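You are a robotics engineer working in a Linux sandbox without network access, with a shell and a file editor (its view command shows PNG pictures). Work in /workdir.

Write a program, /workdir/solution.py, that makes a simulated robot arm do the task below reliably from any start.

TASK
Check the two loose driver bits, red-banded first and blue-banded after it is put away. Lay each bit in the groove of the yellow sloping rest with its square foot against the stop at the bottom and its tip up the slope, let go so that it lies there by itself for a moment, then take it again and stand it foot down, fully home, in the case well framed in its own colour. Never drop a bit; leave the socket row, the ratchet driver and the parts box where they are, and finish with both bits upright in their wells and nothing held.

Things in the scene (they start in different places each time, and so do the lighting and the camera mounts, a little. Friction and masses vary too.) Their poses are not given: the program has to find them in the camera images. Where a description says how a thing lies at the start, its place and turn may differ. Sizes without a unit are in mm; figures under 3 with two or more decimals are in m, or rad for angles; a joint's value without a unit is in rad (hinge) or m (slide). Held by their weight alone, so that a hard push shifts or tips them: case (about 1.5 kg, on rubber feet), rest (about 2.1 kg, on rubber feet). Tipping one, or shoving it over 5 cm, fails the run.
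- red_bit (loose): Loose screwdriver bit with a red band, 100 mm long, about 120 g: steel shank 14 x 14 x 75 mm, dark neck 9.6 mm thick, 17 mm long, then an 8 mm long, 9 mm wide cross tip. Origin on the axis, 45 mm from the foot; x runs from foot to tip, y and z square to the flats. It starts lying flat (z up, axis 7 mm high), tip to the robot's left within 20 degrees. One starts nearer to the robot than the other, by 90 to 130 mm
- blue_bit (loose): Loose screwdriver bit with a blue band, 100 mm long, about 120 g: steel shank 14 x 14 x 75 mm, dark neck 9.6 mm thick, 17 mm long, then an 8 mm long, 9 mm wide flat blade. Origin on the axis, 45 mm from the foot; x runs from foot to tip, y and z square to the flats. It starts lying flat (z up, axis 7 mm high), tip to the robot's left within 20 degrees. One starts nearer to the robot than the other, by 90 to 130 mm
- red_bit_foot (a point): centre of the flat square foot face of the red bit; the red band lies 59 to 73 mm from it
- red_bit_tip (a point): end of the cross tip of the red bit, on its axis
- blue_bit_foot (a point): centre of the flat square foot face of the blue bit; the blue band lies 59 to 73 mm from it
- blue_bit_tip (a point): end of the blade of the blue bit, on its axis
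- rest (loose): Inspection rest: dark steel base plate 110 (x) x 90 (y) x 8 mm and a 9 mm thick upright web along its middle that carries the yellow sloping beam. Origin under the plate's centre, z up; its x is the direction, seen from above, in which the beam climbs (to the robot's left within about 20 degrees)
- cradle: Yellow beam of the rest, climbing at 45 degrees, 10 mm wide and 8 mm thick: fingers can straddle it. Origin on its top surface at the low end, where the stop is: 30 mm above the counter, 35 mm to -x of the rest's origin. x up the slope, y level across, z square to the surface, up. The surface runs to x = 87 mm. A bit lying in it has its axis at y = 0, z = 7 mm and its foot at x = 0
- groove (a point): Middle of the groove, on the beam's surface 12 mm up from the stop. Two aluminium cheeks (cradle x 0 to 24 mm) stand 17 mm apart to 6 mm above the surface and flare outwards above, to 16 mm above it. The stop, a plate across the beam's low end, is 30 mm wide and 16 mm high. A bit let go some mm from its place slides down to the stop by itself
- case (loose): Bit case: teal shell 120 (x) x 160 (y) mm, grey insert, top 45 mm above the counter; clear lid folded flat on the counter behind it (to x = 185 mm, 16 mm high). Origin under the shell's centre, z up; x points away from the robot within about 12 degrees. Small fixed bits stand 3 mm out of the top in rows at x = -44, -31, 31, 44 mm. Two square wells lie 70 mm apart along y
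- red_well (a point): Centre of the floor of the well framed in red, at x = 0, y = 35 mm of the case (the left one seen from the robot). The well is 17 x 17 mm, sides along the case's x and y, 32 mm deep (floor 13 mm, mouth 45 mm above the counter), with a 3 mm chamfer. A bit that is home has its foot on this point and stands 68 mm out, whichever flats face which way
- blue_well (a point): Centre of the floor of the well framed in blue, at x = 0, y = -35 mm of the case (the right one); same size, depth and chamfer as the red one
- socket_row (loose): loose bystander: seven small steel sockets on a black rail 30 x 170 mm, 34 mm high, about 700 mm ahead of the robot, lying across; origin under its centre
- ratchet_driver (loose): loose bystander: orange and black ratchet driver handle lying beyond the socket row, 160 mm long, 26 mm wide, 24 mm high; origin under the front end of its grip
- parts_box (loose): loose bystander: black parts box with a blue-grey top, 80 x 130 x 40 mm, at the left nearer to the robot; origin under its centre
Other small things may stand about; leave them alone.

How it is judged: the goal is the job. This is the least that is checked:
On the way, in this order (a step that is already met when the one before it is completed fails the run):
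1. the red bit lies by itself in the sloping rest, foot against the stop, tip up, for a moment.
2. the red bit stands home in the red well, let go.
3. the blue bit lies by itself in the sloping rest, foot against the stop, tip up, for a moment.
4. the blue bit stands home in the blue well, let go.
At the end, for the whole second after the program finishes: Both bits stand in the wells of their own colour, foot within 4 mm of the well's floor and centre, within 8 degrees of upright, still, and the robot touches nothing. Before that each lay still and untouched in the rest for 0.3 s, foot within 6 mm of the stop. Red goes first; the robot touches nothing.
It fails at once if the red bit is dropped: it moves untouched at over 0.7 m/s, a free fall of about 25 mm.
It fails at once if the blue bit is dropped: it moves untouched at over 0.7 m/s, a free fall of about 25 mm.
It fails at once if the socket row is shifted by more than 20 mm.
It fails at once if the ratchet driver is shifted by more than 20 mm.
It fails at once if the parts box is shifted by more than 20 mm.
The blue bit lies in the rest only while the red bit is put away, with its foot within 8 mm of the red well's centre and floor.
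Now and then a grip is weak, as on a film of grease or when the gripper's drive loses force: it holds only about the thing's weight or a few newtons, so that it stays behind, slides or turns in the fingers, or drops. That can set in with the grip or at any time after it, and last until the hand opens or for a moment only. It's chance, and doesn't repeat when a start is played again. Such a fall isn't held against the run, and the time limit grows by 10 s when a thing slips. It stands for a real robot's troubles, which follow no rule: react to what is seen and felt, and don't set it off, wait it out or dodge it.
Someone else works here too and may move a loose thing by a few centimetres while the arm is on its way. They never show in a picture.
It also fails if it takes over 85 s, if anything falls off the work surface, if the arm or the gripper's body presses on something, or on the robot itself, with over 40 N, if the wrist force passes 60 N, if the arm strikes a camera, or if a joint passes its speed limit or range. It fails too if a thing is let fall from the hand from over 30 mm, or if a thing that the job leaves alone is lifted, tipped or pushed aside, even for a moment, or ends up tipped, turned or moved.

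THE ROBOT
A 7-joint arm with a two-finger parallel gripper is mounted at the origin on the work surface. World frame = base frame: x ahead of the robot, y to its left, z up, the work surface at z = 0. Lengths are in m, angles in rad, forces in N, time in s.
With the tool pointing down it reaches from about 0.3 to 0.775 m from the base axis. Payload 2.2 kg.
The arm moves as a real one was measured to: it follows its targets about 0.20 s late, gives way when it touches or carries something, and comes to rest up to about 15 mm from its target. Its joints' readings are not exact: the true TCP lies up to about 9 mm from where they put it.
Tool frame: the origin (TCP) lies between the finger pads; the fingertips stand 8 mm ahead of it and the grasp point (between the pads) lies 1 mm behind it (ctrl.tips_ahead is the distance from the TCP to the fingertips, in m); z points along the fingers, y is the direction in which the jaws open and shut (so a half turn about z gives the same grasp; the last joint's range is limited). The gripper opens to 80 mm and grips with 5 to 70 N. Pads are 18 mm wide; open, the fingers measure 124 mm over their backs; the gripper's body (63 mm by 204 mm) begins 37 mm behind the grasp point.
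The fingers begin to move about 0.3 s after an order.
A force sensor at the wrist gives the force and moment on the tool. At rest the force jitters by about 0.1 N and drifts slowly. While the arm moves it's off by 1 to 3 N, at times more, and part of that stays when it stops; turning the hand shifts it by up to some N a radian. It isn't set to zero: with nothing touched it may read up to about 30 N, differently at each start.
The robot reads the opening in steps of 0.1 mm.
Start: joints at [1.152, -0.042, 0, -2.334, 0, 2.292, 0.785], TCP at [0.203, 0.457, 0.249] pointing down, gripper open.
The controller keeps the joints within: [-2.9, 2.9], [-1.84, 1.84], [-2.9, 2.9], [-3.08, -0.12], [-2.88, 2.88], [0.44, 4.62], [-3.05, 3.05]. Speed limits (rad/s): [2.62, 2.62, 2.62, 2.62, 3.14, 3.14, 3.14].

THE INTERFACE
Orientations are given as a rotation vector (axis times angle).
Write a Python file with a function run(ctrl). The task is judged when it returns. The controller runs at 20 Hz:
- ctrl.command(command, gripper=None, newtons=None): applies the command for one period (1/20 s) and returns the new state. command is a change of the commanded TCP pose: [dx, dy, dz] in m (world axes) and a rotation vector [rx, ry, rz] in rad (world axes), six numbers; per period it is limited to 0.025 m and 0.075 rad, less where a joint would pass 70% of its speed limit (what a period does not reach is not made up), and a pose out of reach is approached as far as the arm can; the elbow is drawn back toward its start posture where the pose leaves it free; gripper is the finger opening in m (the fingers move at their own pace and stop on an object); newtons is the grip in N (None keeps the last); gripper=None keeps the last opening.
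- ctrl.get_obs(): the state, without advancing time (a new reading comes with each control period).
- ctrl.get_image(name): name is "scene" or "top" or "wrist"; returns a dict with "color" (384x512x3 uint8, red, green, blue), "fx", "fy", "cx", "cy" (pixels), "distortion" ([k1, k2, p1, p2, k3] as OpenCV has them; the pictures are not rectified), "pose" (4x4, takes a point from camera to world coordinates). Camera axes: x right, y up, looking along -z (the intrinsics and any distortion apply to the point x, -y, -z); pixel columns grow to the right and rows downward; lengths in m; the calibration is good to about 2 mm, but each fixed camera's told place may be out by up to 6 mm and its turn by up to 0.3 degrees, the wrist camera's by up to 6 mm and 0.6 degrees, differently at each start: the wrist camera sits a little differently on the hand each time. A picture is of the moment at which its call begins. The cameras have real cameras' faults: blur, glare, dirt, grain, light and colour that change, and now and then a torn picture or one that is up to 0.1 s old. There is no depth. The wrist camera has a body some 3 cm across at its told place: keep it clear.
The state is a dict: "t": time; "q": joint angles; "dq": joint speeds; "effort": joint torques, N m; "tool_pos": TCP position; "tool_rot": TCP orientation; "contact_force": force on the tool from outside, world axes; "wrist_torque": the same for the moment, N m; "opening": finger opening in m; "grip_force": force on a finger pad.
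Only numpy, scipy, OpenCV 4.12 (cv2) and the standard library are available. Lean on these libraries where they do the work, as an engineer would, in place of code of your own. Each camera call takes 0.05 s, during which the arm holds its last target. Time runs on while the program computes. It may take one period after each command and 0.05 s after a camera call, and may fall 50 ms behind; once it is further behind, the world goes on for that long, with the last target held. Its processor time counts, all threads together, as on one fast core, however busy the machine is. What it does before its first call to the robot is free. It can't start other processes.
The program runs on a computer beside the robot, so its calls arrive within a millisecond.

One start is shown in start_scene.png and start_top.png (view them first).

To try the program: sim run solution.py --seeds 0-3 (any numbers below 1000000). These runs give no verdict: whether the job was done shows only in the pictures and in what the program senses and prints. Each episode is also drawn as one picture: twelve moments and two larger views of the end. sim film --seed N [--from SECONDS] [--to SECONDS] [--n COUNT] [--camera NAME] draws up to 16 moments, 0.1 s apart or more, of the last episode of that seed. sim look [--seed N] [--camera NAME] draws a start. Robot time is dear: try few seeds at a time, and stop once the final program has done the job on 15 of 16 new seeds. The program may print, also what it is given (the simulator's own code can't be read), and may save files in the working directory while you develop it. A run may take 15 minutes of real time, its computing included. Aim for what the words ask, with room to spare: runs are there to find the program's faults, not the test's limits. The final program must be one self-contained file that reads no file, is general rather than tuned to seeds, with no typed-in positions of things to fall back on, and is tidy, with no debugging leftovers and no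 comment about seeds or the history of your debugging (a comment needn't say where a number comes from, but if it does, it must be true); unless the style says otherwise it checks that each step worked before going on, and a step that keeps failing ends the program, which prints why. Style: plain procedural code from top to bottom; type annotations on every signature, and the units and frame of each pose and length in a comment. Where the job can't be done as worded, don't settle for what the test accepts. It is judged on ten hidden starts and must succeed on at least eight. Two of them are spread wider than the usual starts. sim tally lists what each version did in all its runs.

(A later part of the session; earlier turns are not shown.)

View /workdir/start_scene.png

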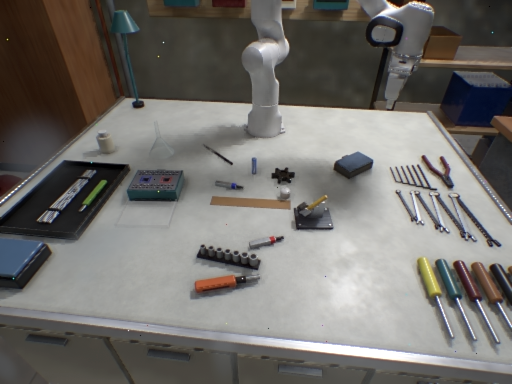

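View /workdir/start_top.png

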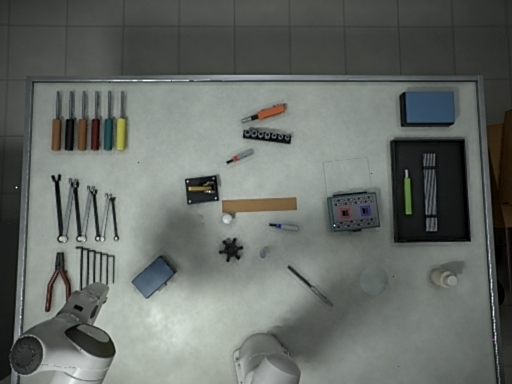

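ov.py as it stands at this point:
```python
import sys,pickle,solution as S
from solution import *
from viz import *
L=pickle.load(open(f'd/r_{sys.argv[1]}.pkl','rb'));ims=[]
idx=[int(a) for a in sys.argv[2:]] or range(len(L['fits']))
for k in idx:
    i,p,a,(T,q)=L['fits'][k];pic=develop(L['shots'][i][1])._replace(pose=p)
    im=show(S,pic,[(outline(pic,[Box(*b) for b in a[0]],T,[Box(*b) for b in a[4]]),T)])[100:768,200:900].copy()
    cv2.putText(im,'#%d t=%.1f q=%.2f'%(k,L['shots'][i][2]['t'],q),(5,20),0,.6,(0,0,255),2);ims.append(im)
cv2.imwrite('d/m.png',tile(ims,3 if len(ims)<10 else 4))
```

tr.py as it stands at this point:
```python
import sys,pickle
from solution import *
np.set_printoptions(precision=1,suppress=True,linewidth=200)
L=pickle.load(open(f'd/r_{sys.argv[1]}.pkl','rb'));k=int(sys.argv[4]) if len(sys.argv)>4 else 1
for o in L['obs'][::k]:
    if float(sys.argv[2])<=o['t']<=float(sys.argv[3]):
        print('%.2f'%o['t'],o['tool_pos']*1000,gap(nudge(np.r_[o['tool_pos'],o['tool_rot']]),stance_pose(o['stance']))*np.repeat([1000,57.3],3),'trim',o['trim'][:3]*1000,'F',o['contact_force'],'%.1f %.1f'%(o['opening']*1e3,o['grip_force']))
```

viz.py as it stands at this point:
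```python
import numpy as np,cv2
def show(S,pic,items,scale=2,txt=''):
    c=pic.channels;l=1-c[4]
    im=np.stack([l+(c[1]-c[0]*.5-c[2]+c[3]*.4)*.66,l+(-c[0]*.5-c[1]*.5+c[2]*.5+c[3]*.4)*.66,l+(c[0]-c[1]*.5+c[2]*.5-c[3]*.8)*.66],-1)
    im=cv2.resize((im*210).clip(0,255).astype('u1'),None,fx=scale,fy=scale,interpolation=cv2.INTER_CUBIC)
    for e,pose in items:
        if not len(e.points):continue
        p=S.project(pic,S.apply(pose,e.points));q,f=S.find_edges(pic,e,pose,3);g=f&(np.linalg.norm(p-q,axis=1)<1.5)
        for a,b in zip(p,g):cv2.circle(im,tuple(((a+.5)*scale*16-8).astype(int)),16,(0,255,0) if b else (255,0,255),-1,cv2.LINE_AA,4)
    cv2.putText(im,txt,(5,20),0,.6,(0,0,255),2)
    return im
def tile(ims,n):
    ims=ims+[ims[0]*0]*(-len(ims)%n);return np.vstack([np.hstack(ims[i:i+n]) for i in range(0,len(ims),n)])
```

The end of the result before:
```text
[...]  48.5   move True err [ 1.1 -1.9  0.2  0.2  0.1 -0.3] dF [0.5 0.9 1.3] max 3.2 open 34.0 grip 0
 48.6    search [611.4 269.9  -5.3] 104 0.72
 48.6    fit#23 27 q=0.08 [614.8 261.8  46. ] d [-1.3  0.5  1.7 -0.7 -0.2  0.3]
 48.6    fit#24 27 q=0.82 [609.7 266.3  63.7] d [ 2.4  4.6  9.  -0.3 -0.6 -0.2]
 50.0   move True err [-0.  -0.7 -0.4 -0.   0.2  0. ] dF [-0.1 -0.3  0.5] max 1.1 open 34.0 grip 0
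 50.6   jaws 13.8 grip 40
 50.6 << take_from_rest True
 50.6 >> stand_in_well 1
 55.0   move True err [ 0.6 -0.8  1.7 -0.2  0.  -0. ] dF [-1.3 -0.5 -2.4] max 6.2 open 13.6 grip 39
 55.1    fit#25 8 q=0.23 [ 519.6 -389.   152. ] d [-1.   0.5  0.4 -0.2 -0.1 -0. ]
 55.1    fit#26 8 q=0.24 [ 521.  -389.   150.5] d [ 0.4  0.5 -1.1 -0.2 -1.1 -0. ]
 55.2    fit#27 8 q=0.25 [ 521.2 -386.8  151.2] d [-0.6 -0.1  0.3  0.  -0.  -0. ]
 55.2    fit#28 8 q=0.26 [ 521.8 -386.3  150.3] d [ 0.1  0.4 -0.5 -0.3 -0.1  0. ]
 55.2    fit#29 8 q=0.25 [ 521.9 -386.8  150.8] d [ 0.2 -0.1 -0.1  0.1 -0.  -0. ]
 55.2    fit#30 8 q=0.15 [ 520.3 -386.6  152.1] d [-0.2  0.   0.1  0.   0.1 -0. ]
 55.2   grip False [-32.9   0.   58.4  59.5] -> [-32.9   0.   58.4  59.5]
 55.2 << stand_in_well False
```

```bash
cd /workdir; python3 ov.py 18846539 2 4 7 8 10 14 22 24 25; python3 tr.py 18846539 40 46 4 | cut -c1-6,70-
```

View /workdir/d/m.png

```text
40.17  1.8  5.2] F [ 1.5 -9.  -4.2] 13.8 26.9
40.37 [-2.3  1.8  5.5] F [ 1.2 -9.4 -6.4] 13.8 23.8
40.57 [-2.3  1.9  6. ] F [  0.5 -10.   -8.9] 13.8 23.8
40.77 [-2.4  1.9  6.3] F [ 2.6 -7.2 -5.5] 13.8 23.8
40.97 [-2.5  1.8  6.3] F [ 3.  -9.1 -1.7] 13.8 23.8
41.17 [-2.5  1.8  6.1] F [ 2.6 -9.6 -5.2] 13.8 23.8
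41.37 [-2.3  1.8  6. ] F [ 1.7 -9.4 -4.1] 13.8 23.8
41.57 [-2.2  1.8  5.9] F [  2.  -11.2  -3.3] 13.8 23.8
41.77 [-2.1  1.8  5.8] F [ 2.4 -8.1 -5.7] 13.8 23.8
41.97  1.7  5.8] F [ 2.3 -9.2 -6.8] 13.8 23.8
42.17  1.6  7.3] F [ 1.9 -9.4 -6. ] 13.8 23.8
42.37  1.7  8.1] F [ 2.3 -9.1 -5.7] 13.8 23.8
42.78  1.9  8. ] F [ 2.1 -9.4 -6.5] 13.8 23.8
42.98  2.1  7.7] F [ 1.8 -9.7 -6. ] 13.8 23.8
43.18 [-1.6  2.5  7.2] F [ 1.7 -9.  -5.4] 13.8 23.8
43.38  2.6  6.6] F [ 1.6 -8.9 -5.3] 13.8 23.8
43.58  2.2  6.7] F [ 1.7 -8.8 -6.4] 13.8 23.8
43.78  1.7  7.4] F [ 2.3 -9.  -6.3] 13.8 23.8
43.98  1.4  7.6] F [ 2.1 -9.1 -5.9] 13.8 23.8
44.18  1.3  7.5] F [ 1.9 -9.2 -5.8] 13.8 23.8
44.38  1.4  7.2] F [ 1.6 -8.7 -5.9] 13.8 23.8
44.58  1.6  6.8] F [ 2.2 -9.5 -6.3] 13.8 23.8
44.78  1.6  6.7] F [ 2.5 -9.3 -6.3] 13.8 23.8
44.98  1.8  6.7] F [  1.5 -11.7  -3.9] 13.8 23.8
45.18  2.3  6.3] F [  0.5 -14.4  -0.4] 13.8 40.0
45.38  2.3  6.3] F [ 2.1 -9.3 -5.9] 13.8 40.0
45.58  2.2  6.4] F [ 2.1 -9.6 -5.8] 13.8 40.0
45.78  2.   6.5] F [ 2.3 -9.2 -6. ] 13.8 40.0
45.98  1.8  6.4] F [ 1.3 -7.6 -3.8] 13.8 40.0
```

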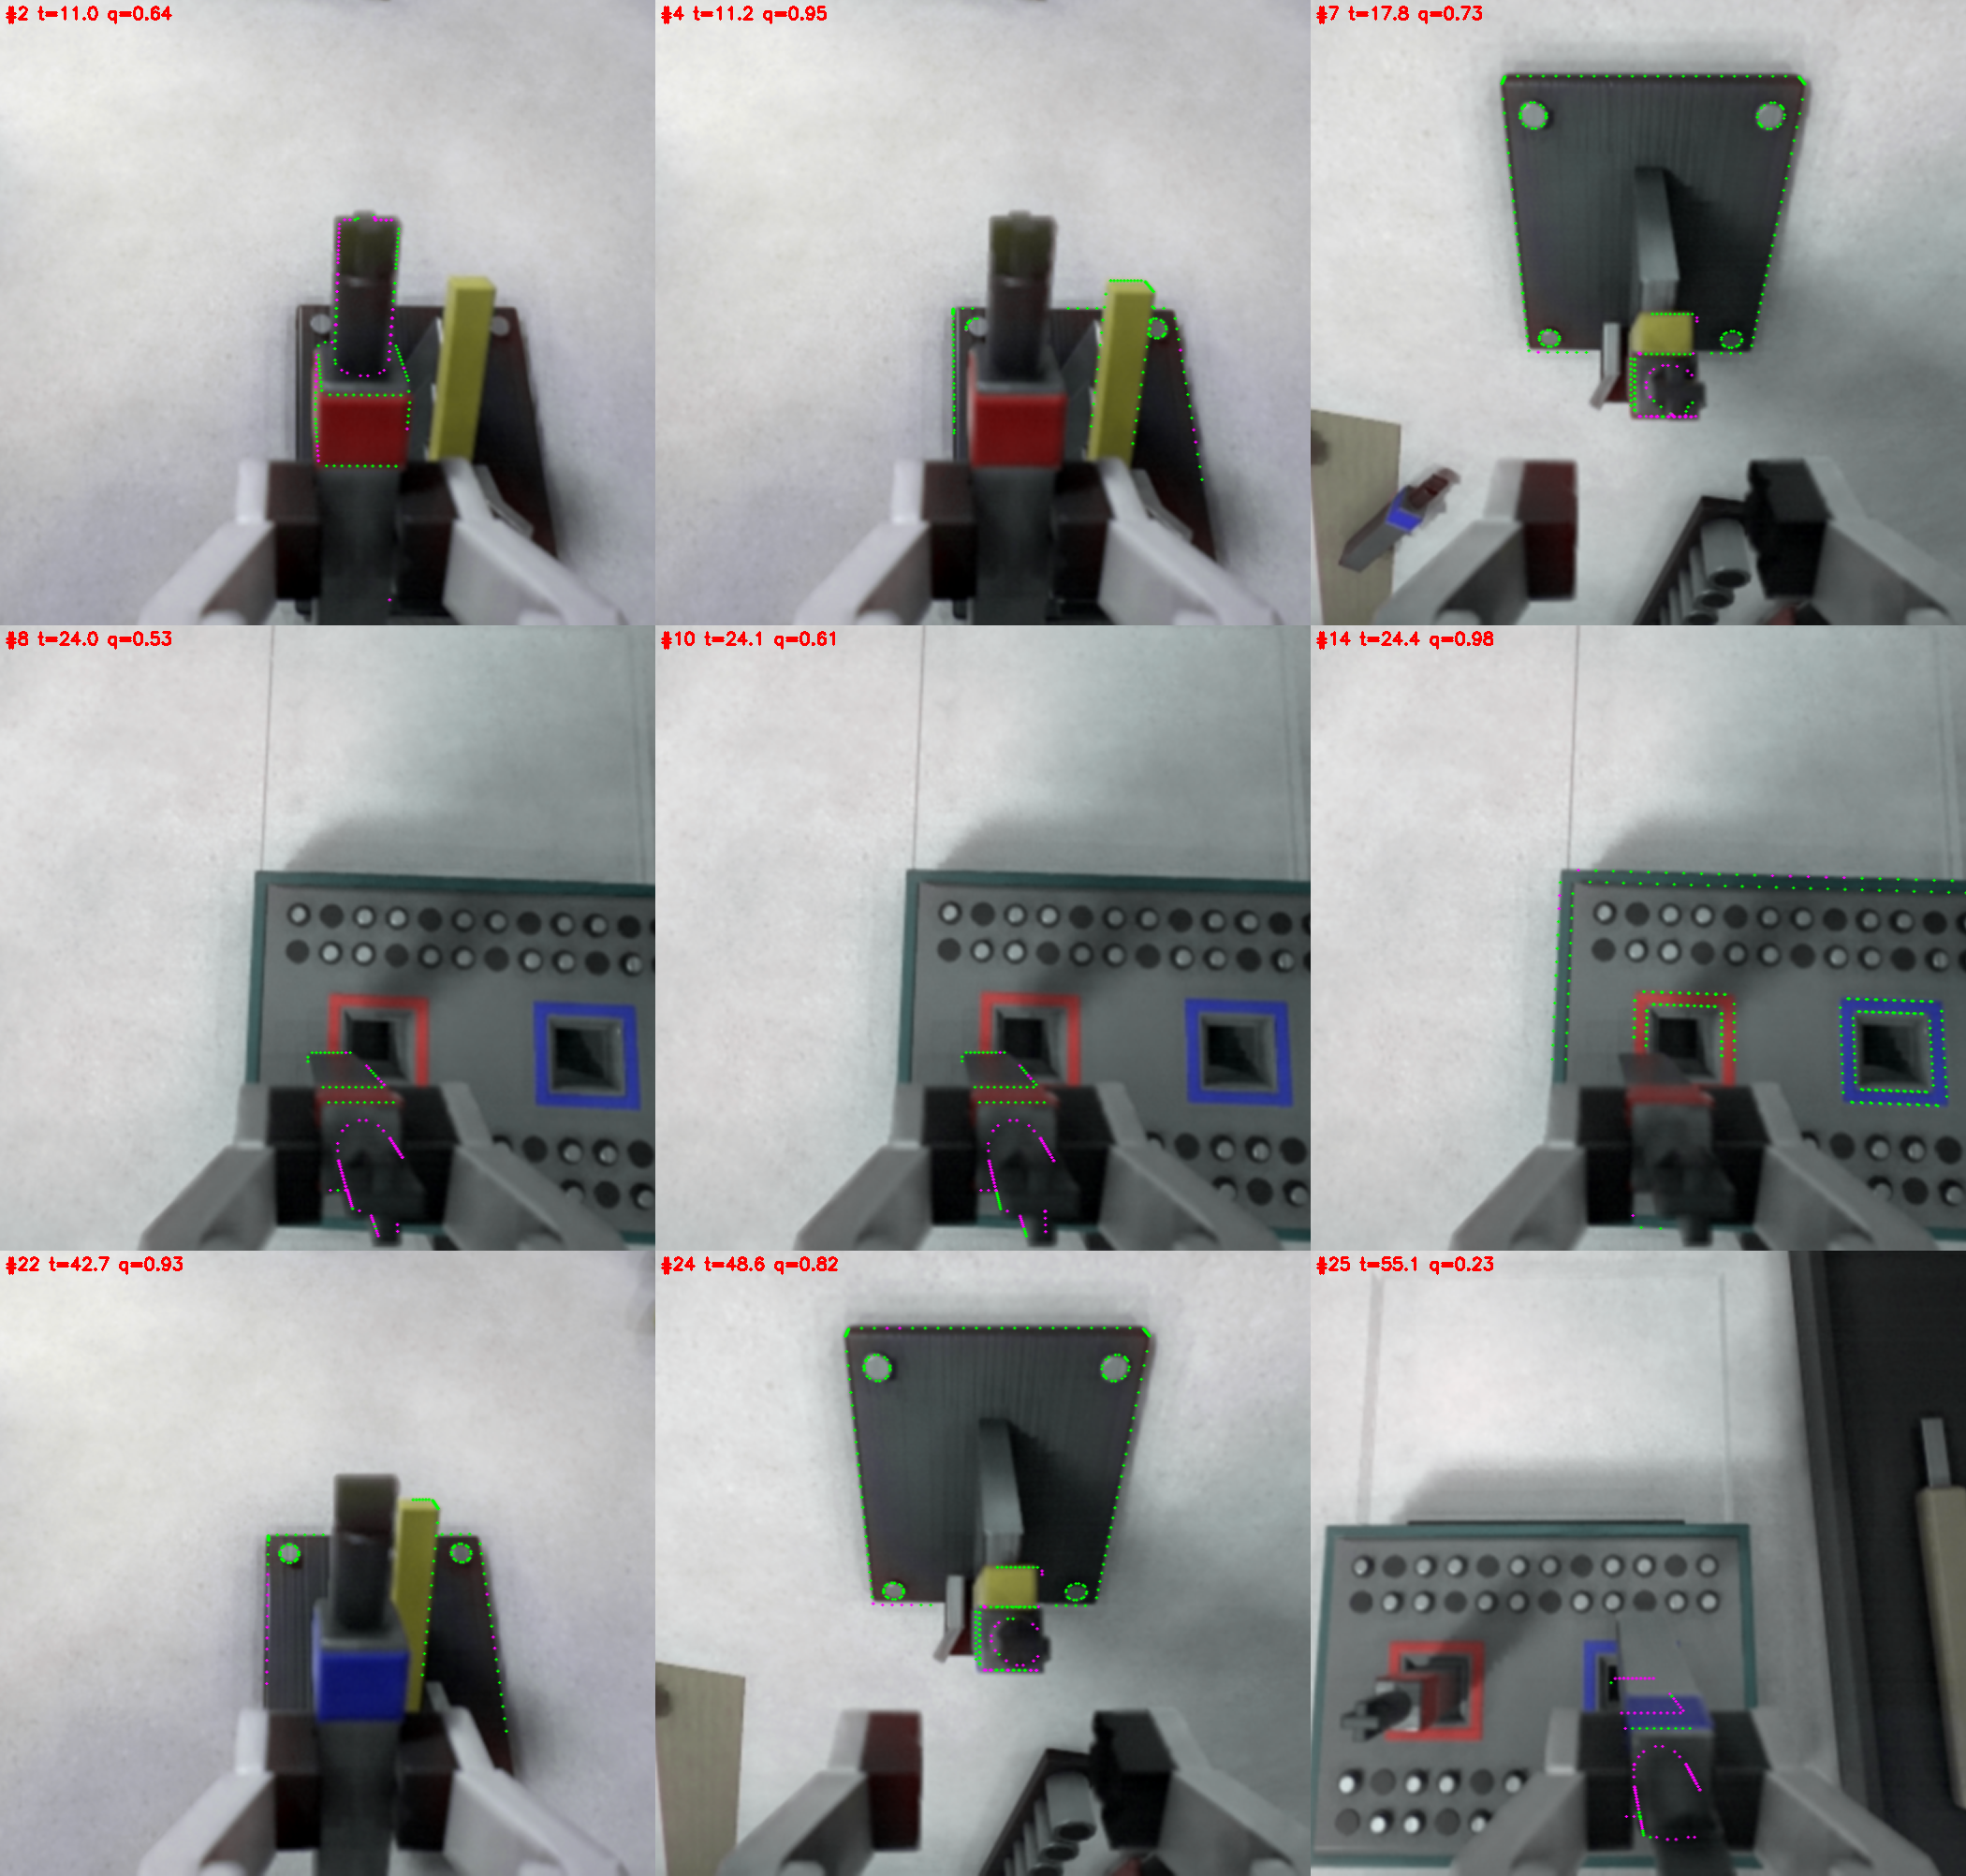

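```bash
cd /workdir; python3 tr.py 18846539 50.3 55 3 | awk '{print $1,$(NF-1),$NF}' | tr '\n' ';'; sim film --seed 1 --from 50.6 --to 55 --n 12 --camera wrist; python3 -c "
import pickle,cv2,numpy as np
L=pickle.load(open('d/r_18846539.pkl','rb'))
ims=[cv2.resize(im['color'][190:384,210:390,::-1],None,fx=3.5,fy=3.5,interpolation=cv2.INTER_CUBIC) for n,im,o in L['shots'] if 15.5<o['t']<16 or 23<o['t']<24 or 27<o['t']<33 or 55.05<o['t']]
from viz import *
cv2.imwrite('d/w.png',tile(ims[:6],3))"
```

View /workdir/d/w.png

View /workdir/pics/part_3_1.png

```text
50.38 27.8 0.0;50.53 13.8 40.1;50.68 13.8 40.0;50.83 13.8 39.0;50.98 13.8 39.0;51.13 13.6 39.0;51.28 13.6 39.0;51.43 13.6 39.0;51.58 13.6 39.0;51.73 13.6 39.0;51.88 13.6 39.0;52.03 13.6 39.0;52.18 13.6 39.0;52.33 13.6 39.0;52.48 13.6 39.0;52.63 13.6 39.0;52.78 13.6 39.0;52.93 13.6 39.0;53.08 13.6 39.0;53.23 13.6 39.0;53.38 13.6 39.0;53.53 13.6 39.0;53.68 13.6 39.0;53.83 13.6 39.0;53.98 13.6 39.0;54.13 13.6 39.0;54.28 13.6 39.0;54.43 13.6 39.0;54.58 13.6 39.0;54.73 13.6 39.0;54.88 13.6 39.0;picture: /workdir/pics/part_3_1.png
```

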